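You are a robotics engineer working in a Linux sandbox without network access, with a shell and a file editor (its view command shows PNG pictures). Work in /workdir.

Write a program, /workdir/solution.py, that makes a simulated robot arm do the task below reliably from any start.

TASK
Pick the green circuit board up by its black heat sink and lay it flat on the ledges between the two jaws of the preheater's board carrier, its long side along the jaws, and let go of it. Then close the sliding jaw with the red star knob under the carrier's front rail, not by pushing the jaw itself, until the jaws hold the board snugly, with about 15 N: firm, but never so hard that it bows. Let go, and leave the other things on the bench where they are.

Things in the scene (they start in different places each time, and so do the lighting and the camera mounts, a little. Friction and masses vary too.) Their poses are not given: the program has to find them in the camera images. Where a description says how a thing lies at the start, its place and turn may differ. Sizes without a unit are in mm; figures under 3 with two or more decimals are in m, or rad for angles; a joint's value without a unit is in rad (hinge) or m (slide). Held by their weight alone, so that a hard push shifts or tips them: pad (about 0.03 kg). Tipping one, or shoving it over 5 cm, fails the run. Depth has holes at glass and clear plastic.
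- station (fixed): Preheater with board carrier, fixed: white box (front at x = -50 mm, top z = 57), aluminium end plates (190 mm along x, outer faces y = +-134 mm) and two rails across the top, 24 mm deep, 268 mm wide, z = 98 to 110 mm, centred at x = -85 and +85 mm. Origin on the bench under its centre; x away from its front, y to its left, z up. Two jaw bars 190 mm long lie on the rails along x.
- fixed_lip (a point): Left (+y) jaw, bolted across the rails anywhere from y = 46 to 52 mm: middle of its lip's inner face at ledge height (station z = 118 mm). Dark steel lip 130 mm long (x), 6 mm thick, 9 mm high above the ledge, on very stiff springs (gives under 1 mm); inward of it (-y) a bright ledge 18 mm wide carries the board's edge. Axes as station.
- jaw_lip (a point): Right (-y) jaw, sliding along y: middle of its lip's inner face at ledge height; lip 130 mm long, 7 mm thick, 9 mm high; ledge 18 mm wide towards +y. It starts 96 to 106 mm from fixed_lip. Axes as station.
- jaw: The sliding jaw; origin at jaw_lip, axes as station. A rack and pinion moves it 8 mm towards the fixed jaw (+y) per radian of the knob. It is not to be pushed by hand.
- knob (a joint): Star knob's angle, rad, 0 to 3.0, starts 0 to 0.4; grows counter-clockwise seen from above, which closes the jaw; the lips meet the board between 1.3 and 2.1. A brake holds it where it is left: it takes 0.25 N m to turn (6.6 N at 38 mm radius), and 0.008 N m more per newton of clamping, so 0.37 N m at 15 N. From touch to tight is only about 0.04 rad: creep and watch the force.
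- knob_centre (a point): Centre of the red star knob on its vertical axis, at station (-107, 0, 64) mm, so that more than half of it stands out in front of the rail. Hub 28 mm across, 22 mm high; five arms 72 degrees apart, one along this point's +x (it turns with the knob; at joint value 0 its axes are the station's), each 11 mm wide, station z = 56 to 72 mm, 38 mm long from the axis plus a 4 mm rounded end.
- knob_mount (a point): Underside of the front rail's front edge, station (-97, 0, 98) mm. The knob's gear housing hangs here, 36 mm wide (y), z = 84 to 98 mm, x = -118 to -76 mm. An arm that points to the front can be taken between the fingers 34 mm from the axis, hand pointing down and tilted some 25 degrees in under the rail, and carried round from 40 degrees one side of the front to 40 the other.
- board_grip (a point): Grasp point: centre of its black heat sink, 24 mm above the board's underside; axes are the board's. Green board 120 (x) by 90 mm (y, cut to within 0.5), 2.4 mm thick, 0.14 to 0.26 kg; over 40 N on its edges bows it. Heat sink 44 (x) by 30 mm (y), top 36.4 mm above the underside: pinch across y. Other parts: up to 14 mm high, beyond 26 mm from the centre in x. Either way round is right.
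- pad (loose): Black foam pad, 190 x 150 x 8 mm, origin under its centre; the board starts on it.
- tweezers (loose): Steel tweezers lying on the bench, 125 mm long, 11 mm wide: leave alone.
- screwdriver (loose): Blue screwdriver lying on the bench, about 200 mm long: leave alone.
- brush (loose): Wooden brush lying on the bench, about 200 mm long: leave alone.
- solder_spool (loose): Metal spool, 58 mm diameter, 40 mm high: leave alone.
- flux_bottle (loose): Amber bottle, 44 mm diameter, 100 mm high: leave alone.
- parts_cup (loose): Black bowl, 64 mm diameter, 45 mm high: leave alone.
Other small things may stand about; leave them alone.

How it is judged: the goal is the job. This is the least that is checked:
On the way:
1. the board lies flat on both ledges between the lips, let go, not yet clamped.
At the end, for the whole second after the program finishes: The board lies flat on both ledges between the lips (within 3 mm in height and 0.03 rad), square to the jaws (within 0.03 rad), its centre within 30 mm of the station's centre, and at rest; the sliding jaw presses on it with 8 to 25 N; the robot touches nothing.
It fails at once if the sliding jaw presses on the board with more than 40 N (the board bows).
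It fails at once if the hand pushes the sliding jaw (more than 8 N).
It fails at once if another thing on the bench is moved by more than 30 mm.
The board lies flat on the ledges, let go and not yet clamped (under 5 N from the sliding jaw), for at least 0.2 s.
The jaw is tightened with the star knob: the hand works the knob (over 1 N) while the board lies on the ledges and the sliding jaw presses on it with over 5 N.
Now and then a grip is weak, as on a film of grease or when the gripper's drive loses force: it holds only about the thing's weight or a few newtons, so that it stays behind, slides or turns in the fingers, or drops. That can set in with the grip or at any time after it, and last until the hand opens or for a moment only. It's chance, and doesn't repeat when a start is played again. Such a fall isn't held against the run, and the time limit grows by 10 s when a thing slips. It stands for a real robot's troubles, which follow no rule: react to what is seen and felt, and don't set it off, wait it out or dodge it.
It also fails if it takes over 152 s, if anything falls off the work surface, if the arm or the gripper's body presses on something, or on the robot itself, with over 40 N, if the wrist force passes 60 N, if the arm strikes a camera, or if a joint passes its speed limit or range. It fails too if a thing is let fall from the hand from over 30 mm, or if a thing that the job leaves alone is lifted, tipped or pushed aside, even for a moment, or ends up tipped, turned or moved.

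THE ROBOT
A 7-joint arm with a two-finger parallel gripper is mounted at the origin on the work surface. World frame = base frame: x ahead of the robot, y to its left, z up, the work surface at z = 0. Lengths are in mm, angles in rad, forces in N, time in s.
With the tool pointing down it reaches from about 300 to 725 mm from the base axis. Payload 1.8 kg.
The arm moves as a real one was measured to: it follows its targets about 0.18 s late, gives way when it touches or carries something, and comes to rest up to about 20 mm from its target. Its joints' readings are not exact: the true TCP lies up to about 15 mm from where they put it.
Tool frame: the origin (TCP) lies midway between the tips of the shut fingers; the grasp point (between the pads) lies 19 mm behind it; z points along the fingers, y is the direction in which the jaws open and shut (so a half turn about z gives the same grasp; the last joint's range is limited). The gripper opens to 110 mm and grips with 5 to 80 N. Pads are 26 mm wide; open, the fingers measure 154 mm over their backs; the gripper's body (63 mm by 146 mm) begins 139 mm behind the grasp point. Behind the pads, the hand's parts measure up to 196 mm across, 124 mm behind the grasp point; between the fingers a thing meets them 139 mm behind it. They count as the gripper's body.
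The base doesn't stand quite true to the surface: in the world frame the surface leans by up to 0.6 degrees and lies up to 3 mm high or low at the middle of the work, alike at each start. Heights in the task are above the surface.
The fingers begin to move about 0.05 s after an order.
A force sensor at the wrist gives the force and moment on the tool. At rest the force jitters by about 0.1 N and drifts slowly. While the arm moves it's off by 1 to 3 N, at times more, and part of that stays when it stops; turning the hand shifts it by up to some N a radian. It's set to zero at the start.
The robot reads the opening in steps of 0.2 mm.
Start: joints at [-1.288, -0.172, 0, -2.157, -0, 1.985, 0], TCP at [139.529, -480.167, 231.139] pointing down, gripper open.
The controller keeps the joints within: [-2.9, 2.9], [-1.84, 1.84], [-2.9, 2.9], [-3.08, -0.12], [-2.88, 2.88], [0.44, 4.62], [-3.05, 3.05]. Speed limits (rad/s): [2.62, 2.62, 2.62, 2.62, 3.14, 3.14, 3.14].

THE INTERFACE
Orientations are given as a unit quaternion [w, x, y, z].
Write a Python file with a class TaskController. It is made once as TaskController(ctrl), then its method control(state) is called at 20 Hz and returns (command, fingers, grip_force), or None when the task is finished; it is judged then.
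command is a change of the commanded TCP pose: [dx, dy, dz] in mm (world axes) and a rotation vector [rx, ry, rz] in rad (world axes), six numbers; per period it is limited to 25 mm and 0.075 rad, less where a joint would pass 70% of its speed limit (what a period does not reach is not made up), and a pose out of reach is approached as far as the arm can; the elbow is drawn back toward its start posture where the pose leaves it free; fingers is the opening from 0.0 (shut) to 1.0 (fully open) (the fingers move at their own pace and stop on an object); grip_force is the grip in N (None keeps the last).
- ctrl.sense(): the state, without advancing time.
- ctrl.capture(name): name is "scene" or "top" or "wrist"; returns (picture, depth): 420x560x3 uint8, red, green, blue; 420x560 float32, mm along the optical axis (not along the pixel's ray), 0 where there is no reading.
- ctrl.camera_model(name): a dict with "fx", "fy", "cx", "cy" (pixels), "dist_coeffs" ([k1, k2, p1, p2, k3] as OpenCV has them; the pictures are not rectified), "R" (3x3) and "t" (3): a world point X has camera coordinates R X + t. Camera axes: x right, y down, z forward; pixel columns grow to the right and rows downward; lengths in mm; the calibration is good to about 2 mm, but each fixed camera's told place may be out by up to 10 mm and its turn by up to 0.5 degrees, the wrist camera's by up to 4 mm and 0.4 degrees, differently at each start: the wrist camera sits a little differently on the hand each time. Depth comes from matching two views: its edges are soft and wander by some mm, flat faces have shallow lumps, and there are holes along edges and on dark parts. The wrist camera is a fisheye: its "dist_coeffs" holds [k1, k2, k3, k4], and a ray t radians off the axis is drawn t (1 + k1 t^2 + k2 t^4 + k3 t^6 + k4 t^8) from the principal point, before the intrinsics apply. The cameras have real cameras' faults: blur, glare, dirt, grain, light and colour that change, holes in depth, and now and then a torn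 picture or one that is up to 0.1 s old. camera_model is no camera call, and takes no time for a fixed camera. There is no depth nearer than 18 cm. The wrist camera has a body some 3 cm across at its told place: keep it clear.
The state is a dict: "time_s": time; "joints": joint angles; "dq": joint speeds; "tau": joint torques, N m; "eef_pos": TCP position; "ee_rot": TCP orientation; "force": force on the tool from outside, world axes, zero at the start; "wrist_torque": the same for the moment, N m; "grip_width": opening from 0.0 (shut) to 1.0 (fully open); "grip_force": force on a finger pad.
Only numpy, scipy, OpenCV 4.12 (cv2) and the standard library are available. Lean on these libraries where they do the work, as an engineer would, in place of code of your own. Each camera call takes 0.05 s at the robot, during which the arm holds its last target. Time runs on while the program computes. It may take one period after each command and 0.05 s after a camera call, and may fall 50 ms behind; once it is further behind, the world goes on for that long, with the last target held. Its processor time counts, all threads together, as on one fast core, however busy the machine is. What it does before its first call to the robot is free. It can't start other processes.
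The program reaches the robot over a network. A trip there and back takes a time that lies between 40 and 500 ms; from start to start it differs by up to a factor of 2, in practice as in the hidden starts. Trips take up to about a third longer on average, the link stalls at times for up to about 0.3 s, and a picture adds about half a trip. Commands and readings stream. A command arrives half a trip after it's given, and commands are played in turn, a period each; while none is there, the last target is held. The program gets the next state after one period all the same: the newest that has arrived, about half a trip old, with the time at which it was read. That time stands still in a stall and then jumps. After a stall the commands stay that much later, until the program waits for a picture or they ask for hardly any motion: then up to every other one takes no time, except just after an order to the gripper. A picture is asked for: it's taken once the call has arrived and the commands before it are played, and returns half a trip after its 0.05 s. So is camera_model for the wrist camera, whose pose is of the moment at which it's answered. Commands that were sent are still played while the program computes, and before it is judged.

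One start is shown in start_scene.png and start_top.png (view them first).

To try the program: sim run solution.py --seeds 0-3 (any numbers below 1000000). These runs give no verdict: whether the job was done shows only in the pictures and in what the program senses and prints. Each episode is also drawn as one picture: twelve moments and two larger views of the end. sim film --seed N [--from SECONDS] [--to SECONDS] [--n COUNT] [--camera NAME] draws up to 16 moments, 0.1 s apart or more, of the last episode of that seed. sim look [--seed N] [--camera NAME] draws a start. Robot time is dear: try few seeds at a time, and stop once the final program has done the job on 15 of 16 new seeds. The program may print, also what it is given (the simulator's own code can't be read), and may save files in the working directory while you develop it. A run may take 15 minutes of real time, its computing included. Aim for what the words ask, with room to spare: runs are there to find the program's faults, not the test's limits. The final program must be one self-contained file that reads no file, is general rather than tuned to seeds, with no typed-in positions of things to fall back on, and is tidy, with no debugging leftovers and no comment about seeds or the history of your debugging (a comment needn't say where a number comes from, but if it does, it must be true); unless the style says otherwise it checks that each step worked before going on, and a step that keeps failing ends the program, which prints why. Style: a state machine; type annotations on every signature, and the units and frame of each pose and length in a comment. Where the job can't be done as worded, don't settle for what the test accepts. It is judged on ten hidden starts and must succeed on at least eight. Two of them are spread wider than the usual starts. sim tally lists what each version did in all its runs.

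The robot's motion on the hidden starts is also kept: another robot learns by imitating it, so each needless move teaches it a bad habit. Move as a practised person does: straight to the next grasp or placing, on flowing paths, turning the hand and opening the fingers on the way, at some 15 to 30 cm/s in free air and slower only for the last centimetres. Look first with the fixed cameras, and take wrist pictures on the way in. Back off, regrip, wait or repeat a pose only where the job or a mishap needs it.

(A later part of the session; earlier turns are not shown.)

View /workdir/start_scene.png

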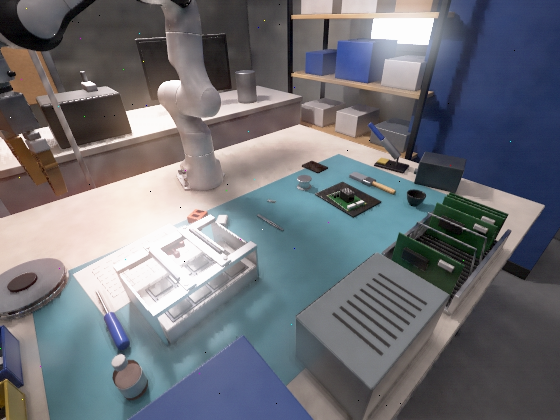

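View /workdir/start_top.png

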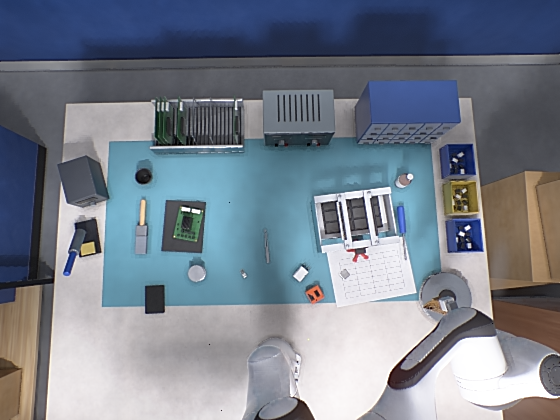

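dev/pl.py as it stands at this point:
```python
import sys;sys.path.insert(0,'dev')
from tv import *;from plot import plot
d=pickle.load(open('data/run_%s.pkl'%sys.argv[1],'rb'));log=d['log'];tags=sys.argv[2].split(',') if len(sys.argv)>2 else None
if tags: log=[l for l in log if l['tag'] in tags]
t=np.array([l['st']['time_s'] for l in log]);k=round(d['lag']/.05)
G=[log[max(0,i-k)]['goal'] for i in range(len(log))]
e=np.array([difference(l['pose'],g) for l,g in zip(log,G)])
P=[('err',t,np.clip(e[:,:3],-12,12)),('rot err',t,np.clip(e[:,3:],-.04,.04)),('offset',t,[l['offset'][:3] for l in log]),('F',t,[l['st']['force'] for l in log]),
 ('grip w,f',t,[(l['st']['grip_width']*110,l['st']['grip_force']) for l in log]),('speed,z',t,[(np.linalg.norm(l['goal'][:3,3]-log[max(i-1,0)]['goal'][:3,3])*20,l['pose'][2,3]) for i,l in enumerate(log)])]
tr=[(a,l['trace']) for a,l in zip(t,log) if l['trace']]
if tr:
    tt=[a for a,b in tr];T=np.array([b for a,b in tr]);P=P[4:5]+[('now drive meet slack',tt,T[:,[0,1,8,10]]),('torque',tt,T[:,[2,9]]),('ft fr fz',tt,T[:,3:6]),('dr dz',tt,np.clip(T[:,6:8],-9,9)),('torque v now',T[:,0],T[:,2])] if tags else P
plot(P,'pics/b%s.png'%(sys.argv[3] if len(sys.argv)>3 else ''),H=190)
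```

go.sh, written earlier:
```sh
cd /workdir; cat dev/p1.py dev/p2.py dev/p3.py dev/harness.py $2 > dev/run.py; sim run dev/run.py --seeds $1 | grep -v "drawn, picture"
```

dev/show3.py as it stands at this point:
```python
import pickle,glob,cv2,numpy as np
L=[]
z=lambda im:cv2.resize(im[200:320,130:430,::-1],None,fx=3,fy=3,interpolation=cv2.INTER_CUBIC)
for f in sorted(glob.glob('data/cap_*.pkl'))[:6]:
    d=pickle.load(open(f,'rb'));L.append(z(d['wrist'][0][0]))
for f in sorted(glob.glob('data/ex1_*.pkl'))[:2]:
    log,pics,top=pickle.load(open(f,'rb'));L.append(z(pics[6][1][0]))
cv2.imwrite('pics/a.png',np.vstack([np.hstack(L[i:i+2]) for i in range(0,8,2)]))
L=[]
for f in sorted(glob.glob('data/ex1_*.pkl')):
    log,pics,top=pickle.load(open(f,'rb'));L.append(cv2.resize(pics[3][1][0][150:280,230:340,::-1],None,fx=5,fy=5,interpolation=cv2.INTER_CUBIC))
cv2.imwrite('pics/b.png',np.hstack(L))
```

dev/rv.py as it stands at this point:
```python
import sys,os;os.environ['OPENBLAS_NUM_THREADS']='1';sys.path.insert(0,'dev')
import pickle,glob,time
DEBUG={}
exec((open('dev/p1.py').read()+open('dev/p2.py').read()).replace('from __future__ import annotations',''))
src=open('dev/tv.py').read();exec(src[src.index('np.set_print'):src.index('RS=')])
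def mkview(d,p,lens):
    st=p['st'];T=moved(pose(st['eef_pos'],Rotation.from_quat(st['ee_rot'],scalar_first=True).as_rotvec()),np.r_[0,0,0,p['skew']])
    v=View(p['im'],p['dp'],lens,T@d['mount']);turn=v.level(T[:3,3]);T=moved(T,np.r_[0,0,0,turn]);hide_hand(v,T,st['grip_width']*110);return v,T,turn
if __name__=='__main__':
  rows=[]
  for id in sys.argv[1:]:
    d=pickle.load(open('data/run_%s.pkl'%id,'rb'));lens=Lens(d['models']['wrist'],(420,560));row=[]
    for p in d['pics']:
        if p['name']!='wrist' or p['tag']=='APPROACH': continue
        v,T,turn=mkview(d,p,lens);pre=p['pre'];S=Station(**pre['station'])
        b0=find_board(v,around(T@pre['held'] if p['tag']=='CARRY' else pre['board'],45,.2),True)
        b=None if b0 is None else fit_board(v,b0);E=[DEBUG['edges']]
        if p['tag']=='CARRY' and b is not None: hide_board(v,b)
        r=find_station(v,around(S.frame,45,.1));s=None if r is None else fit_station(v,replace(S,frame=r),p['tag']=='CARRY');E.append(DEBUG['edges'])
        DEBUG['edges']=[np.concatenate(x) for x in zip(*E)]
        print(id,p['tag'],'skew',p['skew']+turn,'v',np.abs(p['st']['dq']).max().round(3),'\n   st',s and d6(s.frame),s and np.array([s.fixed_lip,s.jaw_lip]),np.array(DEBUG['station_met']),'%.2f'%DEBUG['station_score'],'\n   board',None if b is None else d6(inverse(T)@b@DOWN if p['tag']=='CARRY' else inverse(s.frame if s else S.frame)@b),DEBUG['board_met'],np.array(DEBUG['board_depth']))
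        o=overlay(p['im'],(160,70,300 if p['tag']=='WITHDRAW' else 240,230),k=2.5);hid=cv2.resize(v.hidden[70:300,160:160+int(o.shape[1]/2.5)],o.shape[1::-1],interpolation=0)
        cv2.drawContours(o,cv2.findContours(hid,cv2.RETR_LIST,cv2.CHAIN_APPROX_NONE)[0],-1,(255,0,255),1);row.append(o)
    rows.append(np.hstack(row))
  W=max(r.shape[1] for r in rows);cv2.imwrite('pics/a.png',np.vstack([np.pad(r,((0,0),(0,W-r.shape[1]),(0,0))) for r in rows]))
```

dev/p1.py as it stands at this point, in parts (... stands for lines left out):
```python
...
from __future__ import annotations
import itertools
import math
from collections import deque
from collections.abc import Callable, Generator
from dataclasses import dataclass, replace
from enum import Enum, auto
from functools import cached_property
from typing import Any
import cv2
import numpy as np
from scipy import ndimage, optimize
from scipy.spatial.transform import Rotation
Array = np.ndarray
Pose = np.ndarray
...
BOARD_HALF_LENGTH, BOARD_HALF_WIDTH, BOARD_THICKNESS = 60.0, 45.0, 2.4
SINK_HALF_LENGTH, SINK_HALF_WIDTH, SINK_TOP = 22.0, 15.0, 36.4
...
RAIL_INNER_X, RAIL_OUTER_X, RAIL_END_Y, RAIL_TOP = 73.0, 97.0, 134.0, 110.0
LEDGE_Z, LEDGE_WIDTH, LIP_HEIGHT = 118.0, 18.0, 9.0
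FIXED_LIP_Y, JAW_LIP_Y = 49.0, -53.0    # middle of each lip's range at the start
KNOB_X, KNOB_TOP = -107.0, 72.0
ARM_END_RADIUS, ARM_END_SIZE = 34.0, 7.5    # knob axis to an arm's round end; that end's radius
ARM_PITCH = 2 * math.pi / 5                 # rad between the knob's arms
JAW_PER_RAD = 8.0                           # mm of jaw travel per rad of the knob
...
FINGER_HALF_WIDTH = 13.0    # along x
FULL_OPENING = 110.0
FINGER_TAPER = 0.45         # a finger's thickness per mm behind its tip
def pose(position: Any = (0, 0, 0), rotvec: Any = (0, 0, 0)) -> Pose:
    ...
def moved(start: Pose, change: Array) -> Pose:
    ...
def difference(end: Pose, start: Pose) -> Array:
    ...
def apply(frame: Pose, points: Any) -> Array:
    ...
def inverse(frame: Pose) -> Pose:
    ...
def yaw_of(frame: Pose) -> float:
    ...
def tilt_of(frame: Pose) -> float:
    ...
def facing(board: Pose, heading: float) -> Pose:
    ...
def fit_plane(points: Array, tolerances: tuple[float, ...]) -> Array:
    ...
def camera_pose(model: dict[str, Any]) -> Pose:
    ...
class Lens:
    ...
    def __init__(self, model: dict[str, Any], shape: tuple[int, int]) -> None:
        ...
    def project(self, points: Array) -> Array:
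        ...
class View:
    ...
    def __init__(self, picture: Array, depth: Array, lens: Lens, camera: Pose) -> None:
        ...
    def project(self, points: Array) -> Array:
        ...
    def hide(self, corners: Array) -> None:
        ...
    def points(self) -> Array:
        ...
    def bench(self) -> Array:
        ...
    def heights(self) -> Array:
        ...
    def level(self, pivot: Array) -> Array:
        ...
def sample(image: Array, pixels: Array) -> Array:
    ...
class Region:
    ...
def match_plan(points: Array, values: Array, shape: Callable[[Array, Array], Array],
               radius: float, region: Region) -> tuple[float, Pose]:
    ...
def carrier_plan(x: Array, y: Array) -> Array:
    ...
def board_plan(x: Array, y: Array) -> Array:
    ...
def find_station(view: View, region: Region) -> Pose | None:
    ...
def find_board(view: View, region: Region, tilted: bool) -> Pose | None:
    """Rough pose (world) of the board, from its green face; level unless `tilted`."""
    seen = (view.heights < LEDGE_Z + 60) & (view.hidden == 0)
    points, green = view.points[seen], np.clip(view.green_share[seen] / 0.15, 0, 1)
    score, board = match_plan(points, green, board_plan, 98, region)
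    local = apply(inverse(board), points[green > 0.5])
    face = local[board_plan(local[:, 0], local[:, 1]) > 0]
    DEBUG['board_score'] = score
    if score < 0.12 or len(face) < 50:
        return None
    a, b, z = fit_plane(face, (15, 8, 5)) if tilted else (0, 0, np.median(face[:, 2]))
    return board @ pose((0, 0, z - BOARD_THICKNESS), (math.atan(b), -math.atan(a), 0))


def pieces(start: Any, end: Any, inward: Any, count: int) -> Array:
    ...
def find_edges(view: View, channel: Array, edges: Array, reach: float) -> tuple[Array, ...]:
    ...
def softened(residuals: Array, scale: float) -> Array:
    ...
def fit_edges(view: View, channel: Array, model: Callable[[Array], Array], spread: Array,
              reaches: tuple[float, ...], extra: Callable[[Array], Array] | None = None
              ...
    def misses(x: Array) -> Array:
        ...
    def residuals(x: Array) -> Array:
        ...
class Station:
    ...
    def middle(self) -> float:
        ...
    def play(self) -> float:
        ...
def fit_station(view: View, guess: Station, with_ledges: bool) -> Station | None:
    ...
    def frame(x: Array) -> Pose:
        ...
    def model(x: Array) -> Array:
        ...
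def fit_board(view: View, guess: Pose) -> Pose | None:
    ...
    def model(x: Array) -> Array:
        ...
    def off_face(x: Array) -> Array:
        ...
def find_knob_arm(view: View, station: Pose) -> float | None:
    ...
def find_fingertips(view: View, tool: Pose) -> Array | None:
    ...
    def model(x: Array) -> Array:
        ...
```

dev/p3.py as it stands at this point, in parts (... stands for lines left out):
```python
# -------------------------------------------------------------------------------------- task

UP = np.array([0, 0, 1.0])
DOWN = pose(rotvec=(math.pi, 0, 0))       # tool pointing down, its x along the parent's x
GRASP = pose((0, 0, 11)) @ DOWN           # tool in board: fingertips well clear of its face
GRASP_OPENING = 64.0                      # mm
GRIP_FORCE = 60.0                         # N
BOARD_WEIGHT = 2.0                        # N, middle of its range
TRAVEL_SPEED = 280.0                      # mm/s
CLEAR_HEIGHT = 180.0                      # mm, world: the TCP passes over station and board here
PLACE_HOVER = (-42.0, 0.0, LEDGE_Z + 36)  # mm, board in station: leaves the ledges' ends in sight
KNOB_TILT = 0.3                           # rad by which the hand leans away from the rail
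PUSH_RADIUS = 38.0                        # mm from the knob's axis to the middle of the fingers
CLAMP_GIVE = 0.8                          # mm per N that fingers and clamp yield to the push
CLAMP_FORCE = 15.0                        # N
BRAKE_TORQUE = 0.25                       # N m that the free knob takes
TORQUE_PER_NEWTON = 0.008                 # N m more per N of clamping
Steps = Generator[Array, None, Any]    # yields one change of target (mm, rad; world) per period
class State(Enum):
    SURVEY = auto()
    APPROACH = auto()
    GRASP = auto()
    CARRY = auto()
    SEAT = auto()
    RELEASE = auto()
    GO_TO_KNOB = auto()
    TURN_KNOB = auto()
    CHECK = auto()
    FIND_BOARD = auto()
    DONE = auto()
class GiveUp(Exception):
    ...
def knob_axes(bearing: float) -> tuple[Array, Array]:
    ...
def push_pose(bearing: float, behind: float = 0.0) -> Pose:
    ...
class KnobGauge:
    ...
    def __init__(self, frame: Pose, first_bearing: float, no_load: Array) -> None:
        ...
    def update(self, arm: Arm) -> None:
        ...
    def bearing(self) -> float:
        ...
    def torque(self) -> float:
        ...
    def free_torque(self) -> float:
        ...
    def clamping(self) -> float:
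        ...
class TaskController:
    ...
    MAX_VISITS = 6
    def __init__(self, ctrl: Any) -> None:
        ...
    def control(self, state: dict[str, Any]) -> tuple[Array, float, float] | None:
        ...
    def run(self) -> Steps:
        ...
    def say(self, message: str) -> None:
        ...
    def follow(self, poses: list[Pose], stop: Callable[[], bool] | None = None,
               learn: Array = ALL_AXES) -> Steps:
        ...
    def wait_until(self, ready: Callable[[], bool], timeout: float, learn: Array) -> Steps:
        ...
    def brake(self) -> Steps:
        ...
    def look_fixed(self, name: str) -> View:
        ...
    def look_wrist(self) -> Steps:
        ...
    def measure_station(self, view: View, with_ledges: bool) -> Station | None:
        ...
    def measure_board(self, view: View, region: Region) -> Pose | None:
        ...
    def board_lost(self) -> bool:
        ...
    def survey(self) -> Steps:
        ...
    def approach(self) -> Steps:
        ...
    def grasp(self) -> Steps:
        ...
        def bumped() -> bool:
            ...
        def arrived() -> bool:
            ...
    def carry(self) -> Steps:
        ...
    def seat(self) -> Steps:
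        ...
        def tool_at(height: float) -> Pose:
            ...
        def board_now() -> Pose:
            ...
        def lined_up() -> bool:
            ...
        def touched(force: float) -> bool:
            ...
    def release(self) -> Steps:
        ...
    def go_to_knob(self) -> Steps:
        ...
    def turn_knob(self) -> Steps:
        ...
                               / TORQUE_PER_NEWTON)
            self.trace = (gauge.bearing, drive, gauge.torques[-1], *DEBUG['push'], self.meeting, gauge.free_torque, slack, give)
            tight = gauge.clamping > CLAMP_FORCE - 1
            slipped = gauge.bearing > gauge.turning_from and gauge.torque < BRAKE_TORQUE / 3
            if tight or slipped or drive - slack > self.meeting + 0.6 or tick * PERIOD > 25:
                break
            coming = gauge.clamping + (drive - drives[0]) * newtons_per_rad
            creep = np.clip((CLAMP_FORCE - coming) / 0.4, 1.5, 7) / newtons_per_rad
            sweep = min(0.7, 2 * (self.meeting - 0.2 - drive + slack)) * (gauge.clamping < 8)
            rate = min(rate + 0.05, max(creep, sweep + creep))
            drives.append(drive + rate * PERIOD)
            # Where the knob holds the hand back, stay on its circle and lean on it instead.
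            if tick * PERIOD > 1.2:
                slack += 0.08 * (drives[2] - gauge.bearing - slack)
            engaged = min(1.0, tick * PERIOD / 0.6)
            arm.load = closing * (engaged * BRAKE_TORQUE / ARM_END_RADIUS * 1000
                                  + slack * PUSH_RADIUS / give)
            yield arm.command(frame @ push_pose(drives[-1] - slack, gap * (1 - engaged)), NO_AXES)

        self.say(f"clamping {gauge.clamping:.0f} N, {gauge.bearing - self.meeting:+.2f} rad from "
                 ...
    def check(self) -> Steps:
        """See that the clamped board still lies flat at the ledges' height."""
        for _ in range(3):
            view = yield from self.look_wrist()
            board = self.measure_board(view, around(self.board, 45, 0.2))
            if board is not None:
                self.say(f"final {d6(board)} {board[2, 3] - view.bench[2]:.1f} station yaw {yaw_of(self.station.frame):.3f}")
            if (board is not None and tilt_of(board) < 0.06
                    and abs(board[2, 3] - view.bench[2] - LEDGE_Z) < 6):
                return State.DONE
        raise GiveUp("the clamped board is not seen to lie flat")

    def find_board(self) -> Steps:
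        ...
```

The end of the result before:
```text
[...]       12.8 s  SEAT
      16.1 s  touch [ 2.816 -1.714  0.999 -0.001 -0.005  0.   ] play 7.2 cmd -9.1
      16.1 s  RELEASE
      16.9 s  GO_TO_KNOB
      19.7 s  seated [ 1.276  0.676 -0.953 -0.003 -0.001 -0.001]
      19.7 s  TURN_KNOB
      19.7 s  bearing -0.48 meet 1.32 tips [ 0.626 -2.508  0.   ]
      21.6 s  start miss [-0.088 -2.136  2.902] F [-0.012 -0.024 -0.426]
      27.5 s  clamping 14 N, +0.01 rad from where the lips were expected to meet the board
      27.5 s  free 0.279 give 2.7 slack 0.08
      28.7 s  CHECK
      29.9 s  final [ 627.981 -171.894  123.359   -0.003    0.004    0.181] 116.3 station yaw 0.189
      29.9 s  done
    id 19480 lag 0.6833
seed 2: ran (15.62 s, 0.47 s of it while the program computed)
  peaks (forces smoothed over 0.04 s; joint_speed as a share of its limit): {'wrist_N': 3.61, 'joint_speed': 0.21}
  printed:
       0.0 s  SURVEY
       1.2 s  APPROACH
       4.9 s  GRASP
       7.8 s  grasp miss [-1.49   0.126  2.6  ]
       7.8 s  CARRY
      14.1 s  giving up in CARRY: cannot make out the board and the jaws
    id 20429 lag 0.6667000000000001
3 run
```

```bash
cd /workdir; sed -i "s/(open('dev\/p1.py').read()+open('dev\/p2.py').read())/(open('dev\/p1.py').read()+open('dev\/p2.py').read()+open('dev\/p3.py').read())/" dev/rv.py dev/osim.py; sed -i "s/300 if p\['tag'\]=='WITHDRAW'/300 if p['tag']=='CHECK'/" dev/rv.py; python3 dev/pl.py 17913 TURN_KNOB 0;python3 dev/pl.py 19480 TURN_KNOB 1; python3 -c "
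import cv2,numpy as np
cv2.imwrite('pics/b.png',np.vstack([cv2.imread('pics/b%d.png'%i)[190:] for i in (0,1)]))"; python3 dev/rv.py 20429 17913
```

View /workdir/pics/b.png

View /workdir/pics/a.png

```text
Traceback (most recent call last):
  File "/workdir/dev/rv.py", line 17, in <module>
    b=None if b0 is None else fit_board(v,b0);E=[DEBUG['edges']]
                                                 ~~~~~^^^^^^^^^
KeyError: 'edges'
```

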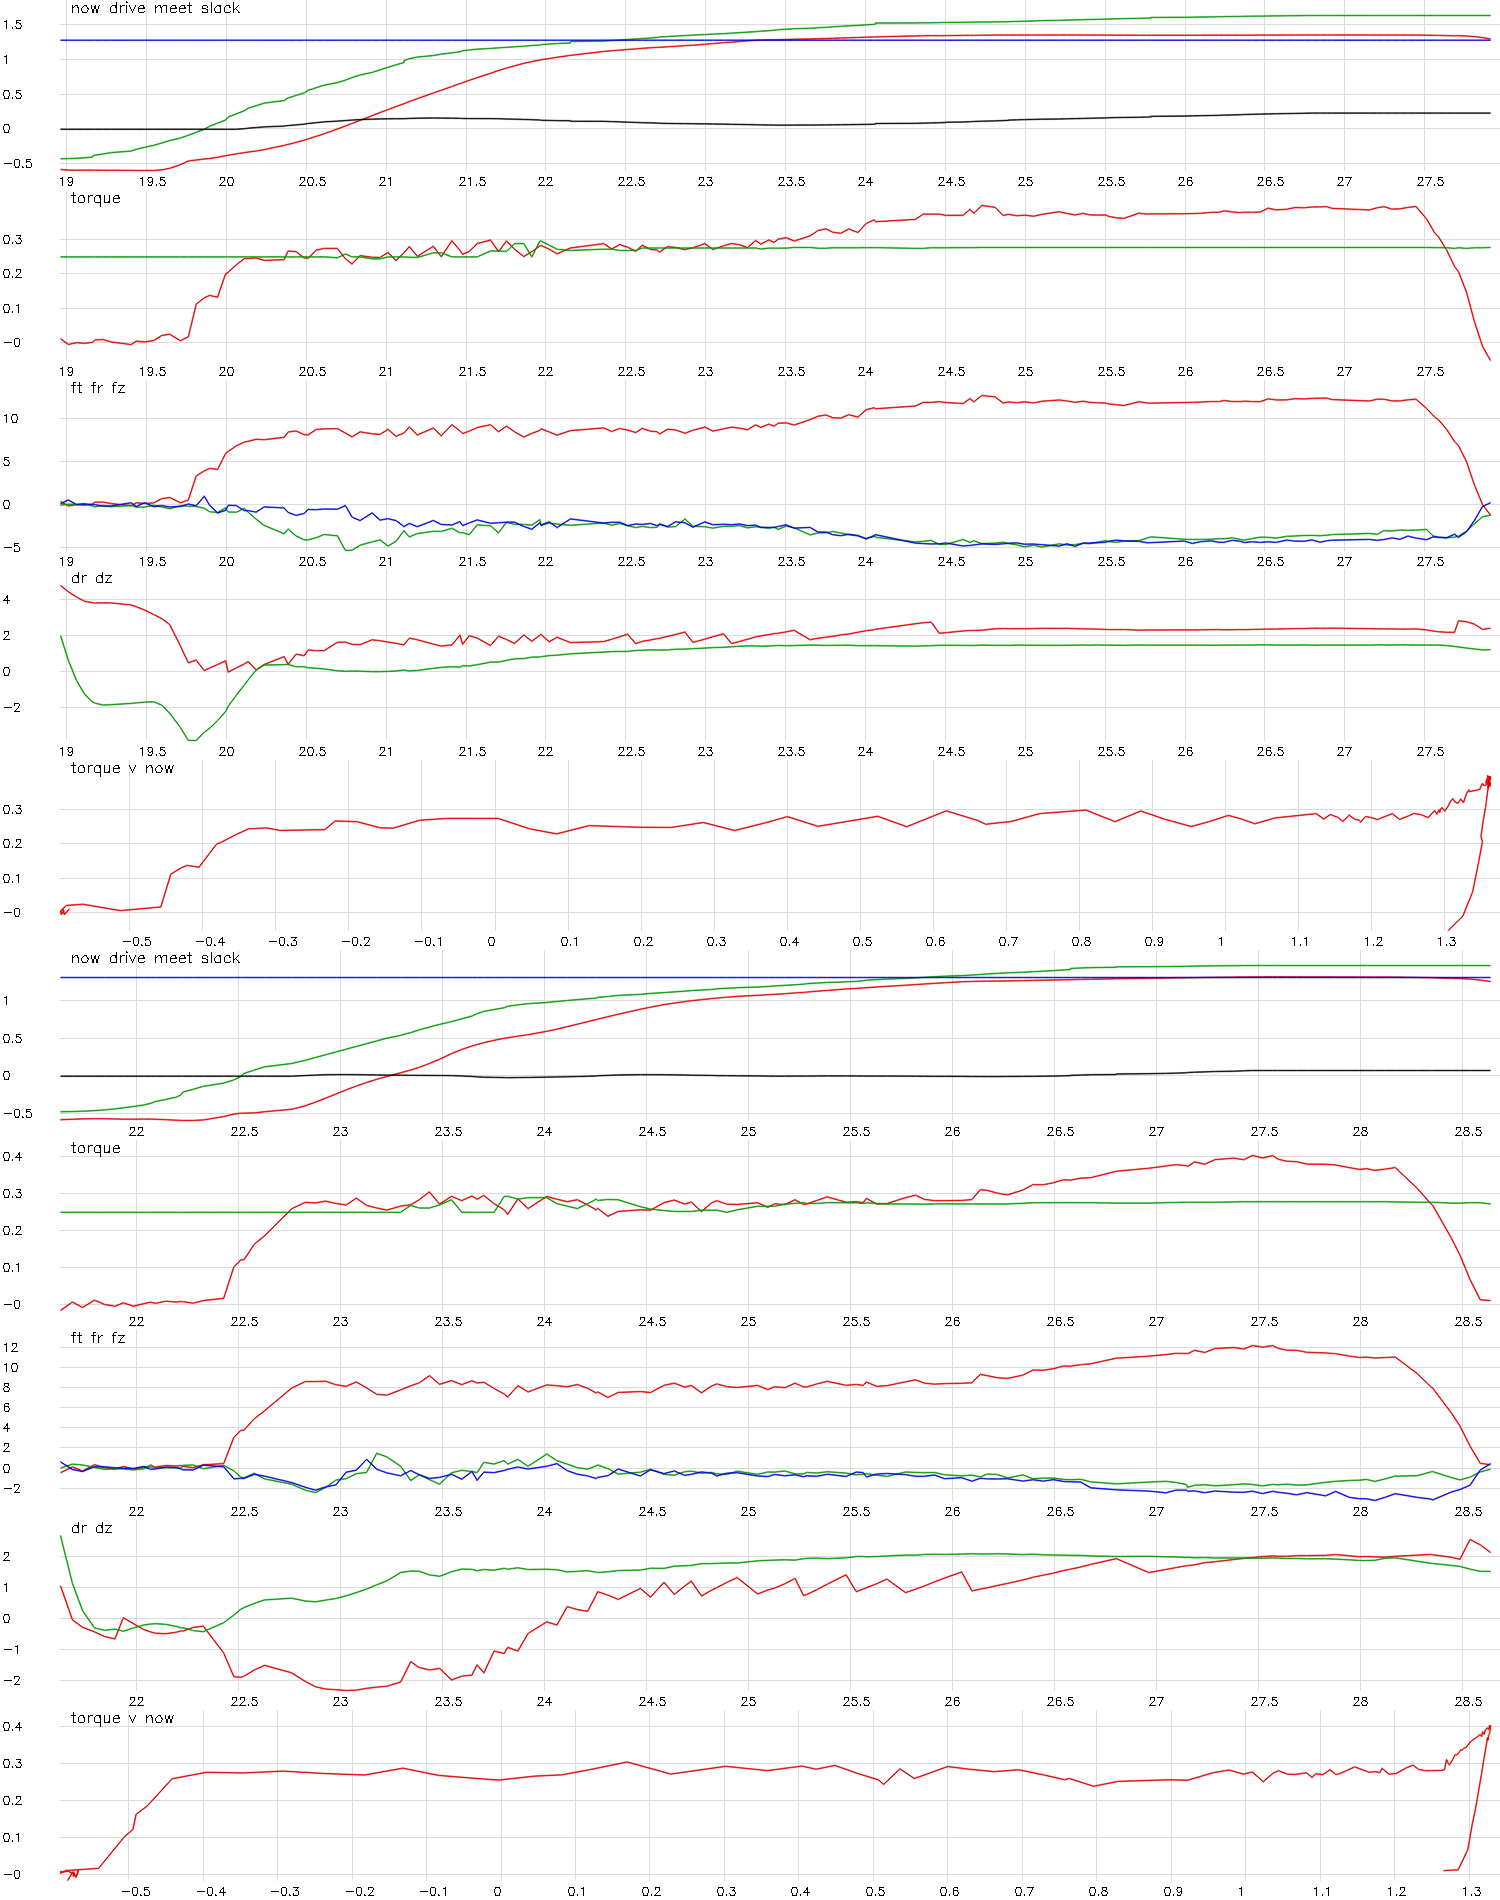

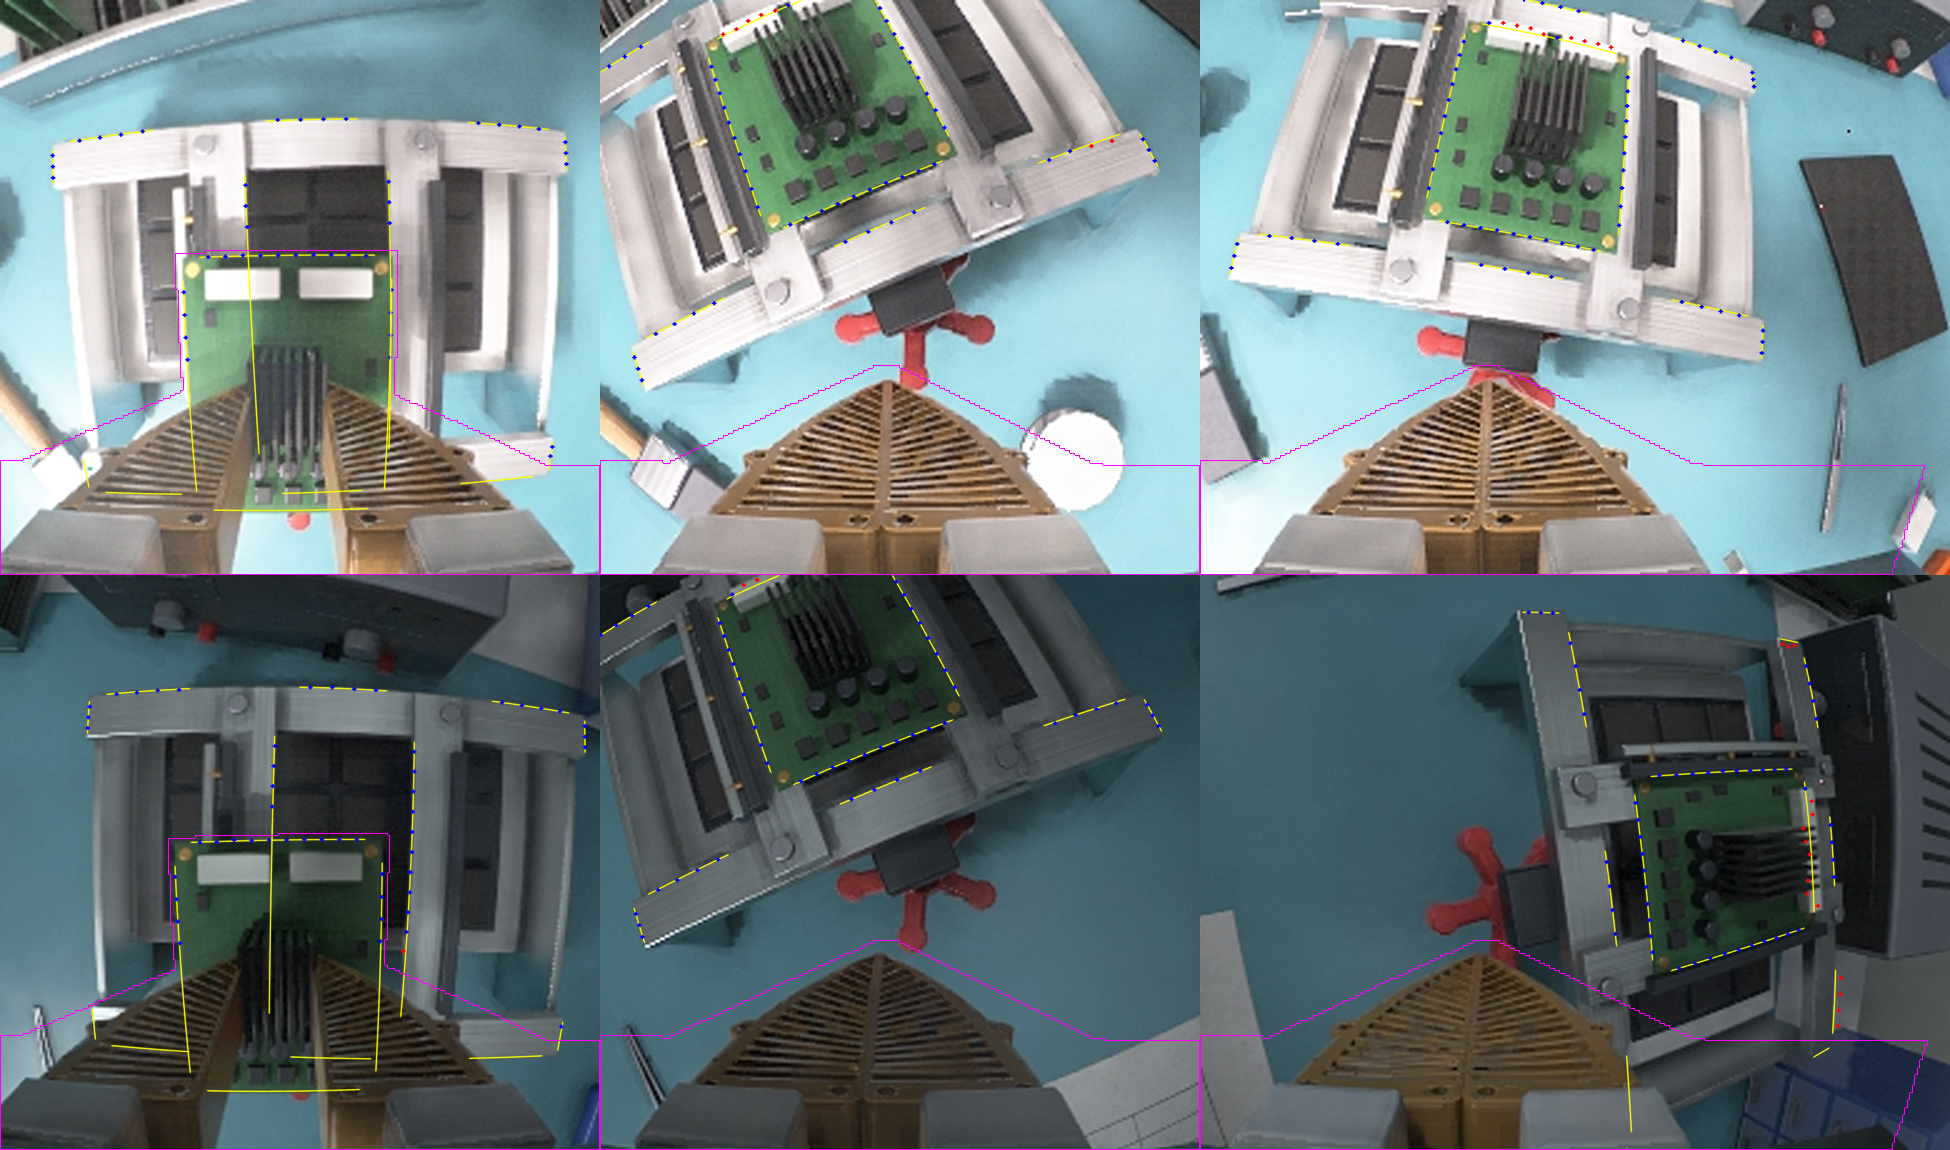

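```bash
cd /workdir; sed -i "s/^        b=None if b0 is None else fit_board(v,b0);E=\[DEBUG\['edges'\]\]/        b=None if b0 is None else fit_board(v,b0);E=[DEBUG['edges']] if b0 is not None else [];print('bscore %.2f'%DEBUG['board_score'])/; s/DEBUG\['board_met'\],np.array(DEBUG\['board_depth'\])/DEBUG.get('board_met'),np.array(DEBUG.get('board_depth'))/" dev/rv.py;  python3 dev/rv.py 20429 17913
```

View /workdir/pics/a.png

```text
bscore 0.12
20429 CARRY skew [0.029 0.03  0.   ] v 0.026 
   st [560.415 288.493   0.59    0.001   0.001  -0.164] [ 49.642 -52.48 ] [20 36 11] 0.43 
   board None None None
bscore 0.12
20429 CARRY skew [0.025 0.031 0.   ] v 0.03 
   st [560.276 288.835   2.339  -0.     -0.001  -0.163] [ 49.748 -52.136] [20 36 10] 0.42 
   board None None None
bscore 0.12
20429 CARRY skew [0.027 0.028 0.   ] v 0.019 
   st [559.786 288.67    0.511   0.      0.     -0.163] [ 49.651 -52.318] [20 36 11] 0.43 
   board None None None
bscore 0.16
17913 CARRY skew [0.021 0.029 0.   ] v 0.023 
   st [578.237 261.339   2.329  -0.     -0.001  -0.189] [ 50.798 -52.912] [21 36  8] 0.43 
   board [ 1.086  0.877 18.507  0.004  0.01  -0.006] [10  4  0  4] [3.725 1.938]
bscore 0.29
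17913 GO_TO_KNOB skew [0.005 0.027 0.   ] v 0.014 
   st [577.472 270.911   2.757   0.     -0.001  -0.18 ] [ 50.798 -52.912] [34 36  0] 0.51 
   board [ -1.182   1.203 117.237  -0.003   0.007  -0.001] [ 1 10 10 10] [2.101 2.62 ]
bscore 0.30
17913 CHECK skew [0.011 0.02  0.   ] v 0.001 
   st [578.095 268.394   1.908   0.001   0.004  -0.184] [ 50.798 -52.912] [25 36  0] 0.53 
   board [ -3.895   5.849 117.929   0.005   0.015   0.005] [ 0 10 10 10] [1.866 2.082]
```

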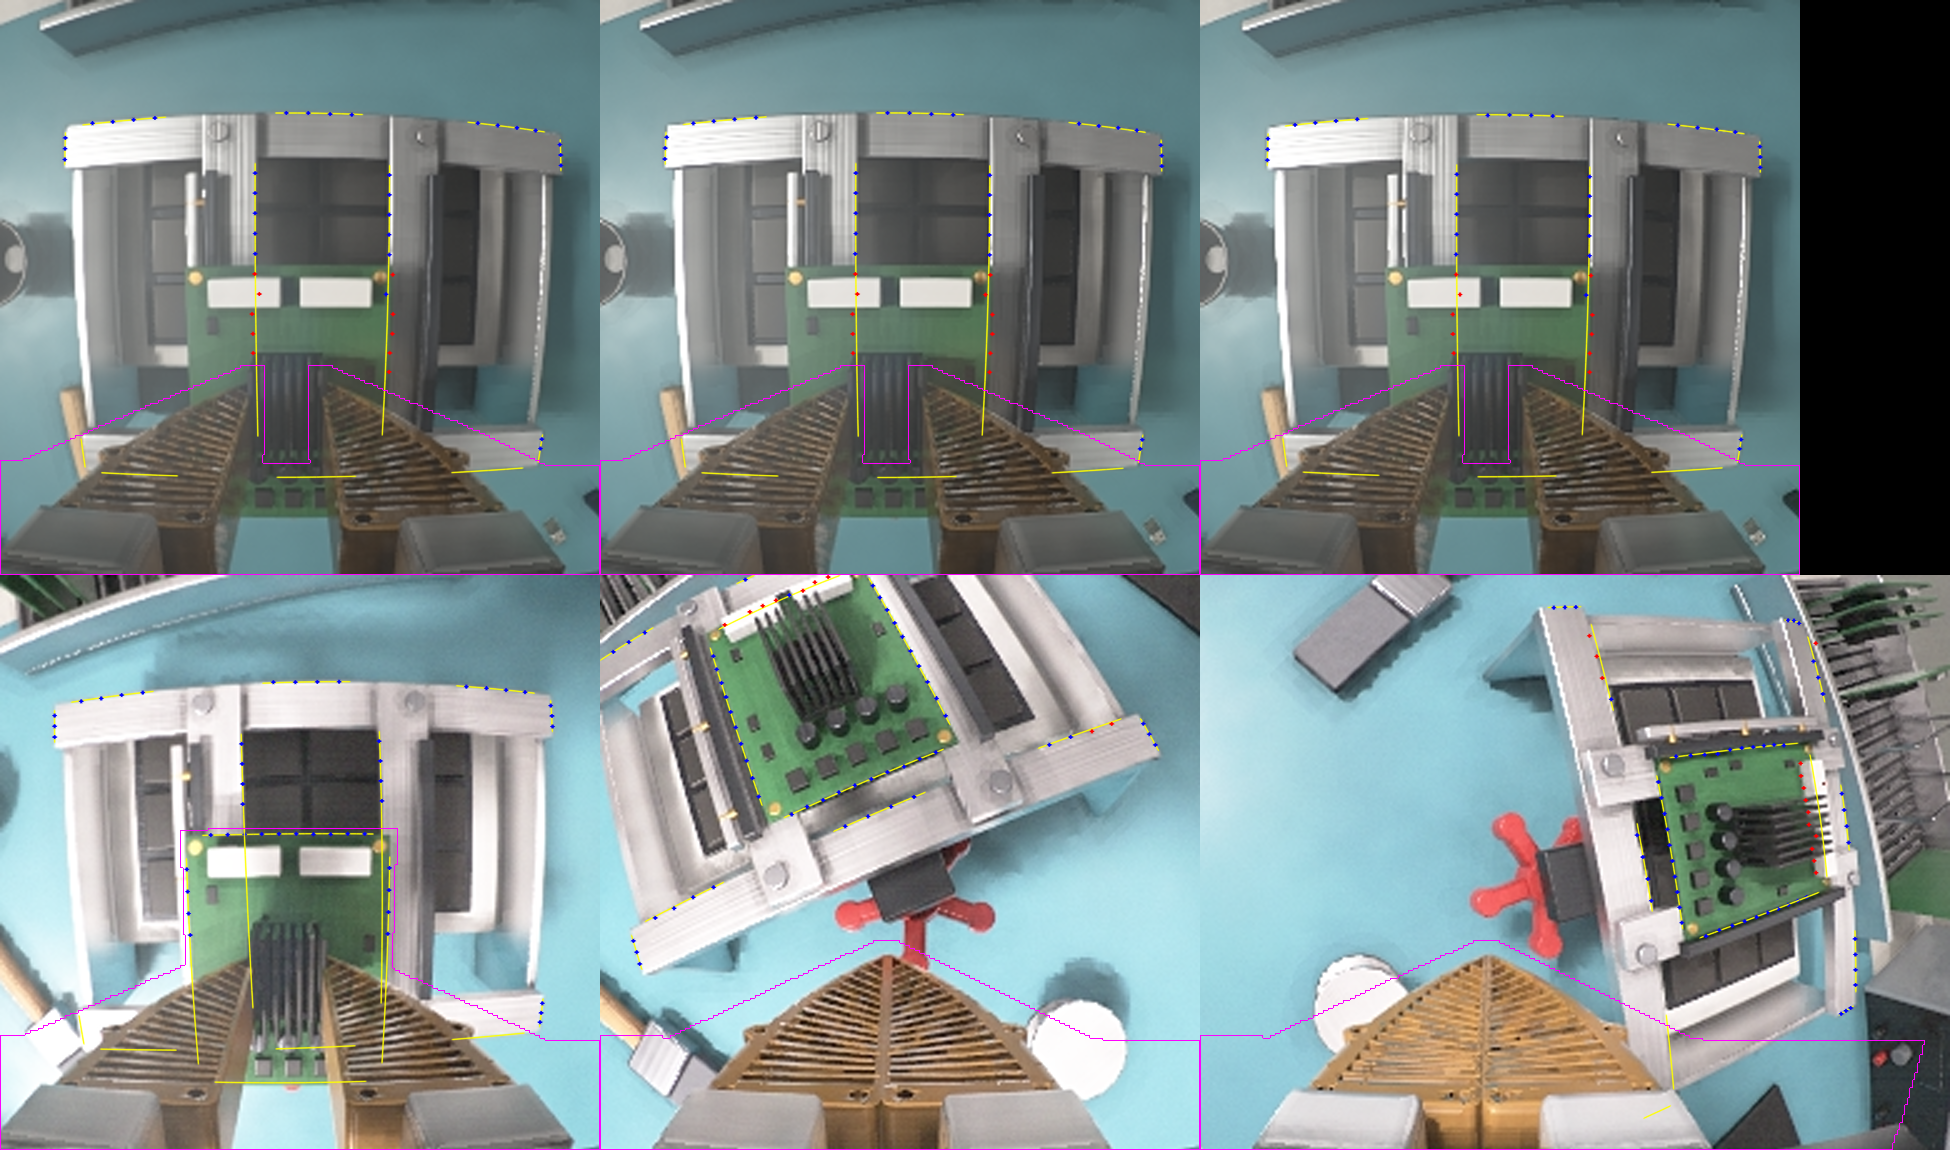

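```bash
cd /workdir; python3 - <<'E'
s=open('dev/p1.py').read()
s=s.replace("if score < 0.12 or len(face) < 50:","if score < 0.04 or len(face) < 50:")
open('dev/p1.py','w').write(s)
s=open('dev/p3.py').read()
s=s.replace("pose((0, 0, 11)) @ DOWN ","pose((0, 0, 13)) @ DOWN ")
s=s.replace("np.clip((CLAMP_FORCE - coming) / 0.4, 1.5, 7)","np.clip((CLAMP_FORCE - coming) / 0.3, 3, 7)")
s=s.replace("slack += 0.08 * (drives[2] - gauge.bearing - slack)","slack += min(0.08 * (drives[2] - gauge.bearing - slack), 0.7 * rate * PERIOD)")
s=s.replace("abs(board[2, 3] - view.bench[2] - LEDGE_Z) < 6","abs(board[2, 3] - self.board[2, 3]) < 6")
open('dev/p3.py','w').write(s)
E
sh dev/go.sh 2-7 | grep -vE "s  [A-Z_]+$"
```

```text
seed 2: ran (32.7 s, 0.89 s of it while the program computed)
  peaks (forces smoothed over 0.04 s; joint_speed as a share of its limit): {'wrist_N': 12.25, 'joint_speed': 0.43}
  printed:
       7.7 s  grasp miss [-0.748  0.122  3.12 ]
      11.6 s  held [-0.268  0.431 16.47   0.009  0.005 -0.   ] lips 49.6 -52.1 at [-37.651  15.426 148.98 ]
      15.0 s  touch [ 1.982  1.71   1.021 -0.     0.001  0.001] play 5.8 cmd -10.3
      18.6 s  seated [ 1.262  2.899 -2.334  0.     0.005  0.   ]
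      18.6 s  bearing -0.36 meet 1.10 tips [-0.229  0.325  0.   ]
      20.4 s  start miss [-2.319  1.503  2.35 ] F [ 0.288  0.245 -0.469]
      26.1 s  clamping 14 N, +0.07 rad from where the lips were expected to meet the board
      26.1 s  free 0.269 give 2.5 slack 0.15
      28.4 s  final [564.385 292.978 107.536   0.011   0.024  -0.157] 107.0 station yaw -0.156
      29.6 s  final [565.807 294.127 109.788   0.009   0.005  -0.157] 108.0 station yaw -0.156
      31.1 s  final [565.846 294.154 109.871   0.009   0.004  -0.157] 108.1 station yaw -0.156
      31.1 s  giving up in CHECK: the clamped board is not seen to lie flat
    id 20429 lag 0.6583000000000001
seed 3: ran (34.05 s, 0.68 s of it while the program computed)
  peaks (forces smoothed over 0.04 s; joint_speed as a share of its limit): {'wrist_N': 12.85, 'joint_speed': 0.43}
  printed:
       9.6 s  grasp miss [-2.527 -2.482  3.764]
      13.5 s  held [-3.741 -0.758 15.847  0.016 -0.006  0.004] lips 48.3 -52.3 at [-29.298  -0.665 140.666]
      17.7 s  touch [ 0.731 -1.253  0.613 -0.004 -0.001 -0.   ] play 5.3 cmd -12.7
      21.5 s  seated [-2.236 -0.769 -1.356  0.003 -0.    -0.005]
      21.5 s  bearing -0.37 meet 0.94 tips [2.234 0.407 0.   ]
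      23.5 s  start miss [ 0.496 -0.466  1.953] F [ 0.056 -0.121 -0.518]
      29.8 s  clamping 14 N, +0.18 rad from where the lips were expected to meet the board
      29.8 s  free 0.256 give 2.7 slack 0.08
      32.4 s  final [ 586.393 -265.941  126.078   -0.001    0.008    0.037] 118.1 station yaw 0.041
      32.4 s  done
    id 21859 lag 0.7749999999999999
seed 4: ran (28.32 s, 0.7 s of it while the program computed)
  peaks (forces smoothed over 0.04 s; joint_speed as a share of its limit): {'wrist_N': 13.29, 'joint_speed': 0.43}
  printed:
       7.2 s  grasp miss [0.225 0.433 2.734]
      10.5 s  held [ 0.868 -0.14  18.229 -0.003  0.016  0.   ] lips 51.6 -52.0 at [-52.281  14.139 150.899]
      13.8 s  touch [ 0.9    0.74  -1.07  -0.    -0.004  0.002] play 6.8 cmd -10.9
      17.0 s  seated [-0.368  1.269 -1.109  0.004  0.004 -0.005]
      17.0 s  bearing -0.27 meet 1.43 tips [3.833 0.291 0.   ]
      18.6 s  start miss [-1.067  1.905  2.195] F [-0.078  0.009 -0.246]
      24.5 s  clamping 14 N, -0.07 rad from where the lips were expected to meet the board
      24.5 s  free 0.272 give 2.4 slack 0.16
      26.8 s  final [573.52  280.049 119.309  -0.008   0.027  -0.157] 119.0 station yaw -0.154
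      26.8 s  done
    id 19498 lag 0.5250000000000001
seed 5: ran (50.65 s, 1.61 s of it while the program computed)
  peaks (forces smoothed over 0.04 s; joint_speed as a share of its limit): {'wrist_N': 13.07, 'joint_speed': 0.55}
  printed:
       9.3 s  grasp miss [-0.792  1.009 -2.689]
      13.3 s  held [-0.513  0.824 13.697  0.004 -0.007 -0.002] lips 50.1 -53.1 at [-57.934   6.955 149.579]
      16.4 s  touch [ 4.034 -2.223  0.685 -0.001 -0.     0.003] play 6.6 cmd -9.1
      20.2 s  seated [-4.942  6.721 -2.357 -0.017  0.151 -0.017]
      20.2 s  the board does not lie flat between the lips
      25.7 s  grasp miss [5.034 0.676 0.132]
      28.0 s  held [ 7.046  0.678 11.162  0.005  0.017 -0.008] lips 50.5 -52.9 at [-33.878   3.933 156.899]
      31.6 s  touch [ 2.86  -3.79   0.056 -0.003 -0.001 -0.001] play 6.7 cmd -10.9
      35.4 s  seated [-1.027 -1.692 -1.63  -0.005  0.027 -0.003]
      35.4 s  bearing -0.44 meet 1.23 tips [5.493 1.151 0.   ]
      37.4 s  start miss [ 0.926 -1.362  1.201] F [-0.092 -0.348 -0.098]
      43.3 s  clamping 14 N, +0.05 rad from where the lips were expected to meet the board
      43.3 s  free 0.262 give 2.8 slack 0.11
      45.9 s  final [ 622.483 -246.111  122.378   -0.004    0.109   -0.088] 113.3 station yaw -0.080
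      47.4 s  final [ 623.386 -245.301  122.762   -0.015    0.107   -0.093] 113.3 station yaw -0.080
      48.8 s  final [ 625.841 -246.11   125.03    -0.008    0.015   -0.09 ] 115.6 station yaw -0.080
      48.8 s  done
    id 19063 lag 0.7834000000000001
seed 6: ran (32.82 s, 0.82 s of it while the program computed)
  peaks (forces smoothed over 0.04 s; joint_speed as a share of its limit): {'wrist_N': 14.73, 'joint_speed': 0.37}
  printed:
       8.2 s  grasp miss [1.692 1.18  3.555]
      11.9 s  held [ 1.699  0.428 16.784  0.003  0.009  0.011] lips 46.4 -53.9 at [-56.607   1.437 149.115]
      15.8 s  touch [-0.406 -0.782  2.947 -0.    -0.004  0.001] play 5.2 cmd -9.7
      19.7 s  seated [-3.049 -0.939 -0.503 -0.002  0.004  0.012]
      19.7 s  bearing -0.55 meet 0.74 tips [1.307 1.255 0.   ]
      21.7 s  start miss [-0.486  0.594  2.925] F [-0.063  0.014 -0.1  ]
      28.5 s  clamping 14 N, +0.01 rad from where the lips were expected to meet the board
      28.5 s  free 0.271 give 2.3 slack 0.25
      31.1 s  final [459.549 253.328 123.598  -0.008   0.027  -0.043] 119.3 station yaw -0.041
      31.1 s  done
    id 19832 lag 0.8834
seed 7: ran (29.91 s, 0.68 s of it while the program computed)
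  peaks (forces smoothed over 0.04 s; joint_speed as a share of its limit): {'wrist_N': 12.46, 'joint_speed': 0.46}
  printed:
       8.3 s  grasp miss [-1.     0.359 -3.197]
      12.5 s  held [-0.169 -1.475 12.724  0.007 -0.012 -0.004] lips 48.4 -51.7 at [-37.092   3.335 146.224]
      15.8 s  touch [ 1.517 -0.79   2.078 -0.001  0.    -0.003] play 5.1 cmd -6.7
      18.9 s  seated [-1.068 -0.379 -1.912 -0.003  0.    -0.009]
      18.9 s  bearing -0.31 meet 0.95 tips [ 1.859 -0.538  0.   ]
      20.8 s  start miss [ 0.983 -0.238  3.302] F [ 0.027  0.05  -0.016]
      26.1 s  clamping 15 N, +0.09 rad from where the lips were expected to meet the board
      26.1 s  free 0.257 give 2.9 slack 0.07
      28.4 s  final [ 574.278 -294.172  124.623   -0.005    0.021   -0.107] 114.2 station yaw -0.098
      28.4 s  done
    id 17719 lag 0.5583
6 run
```

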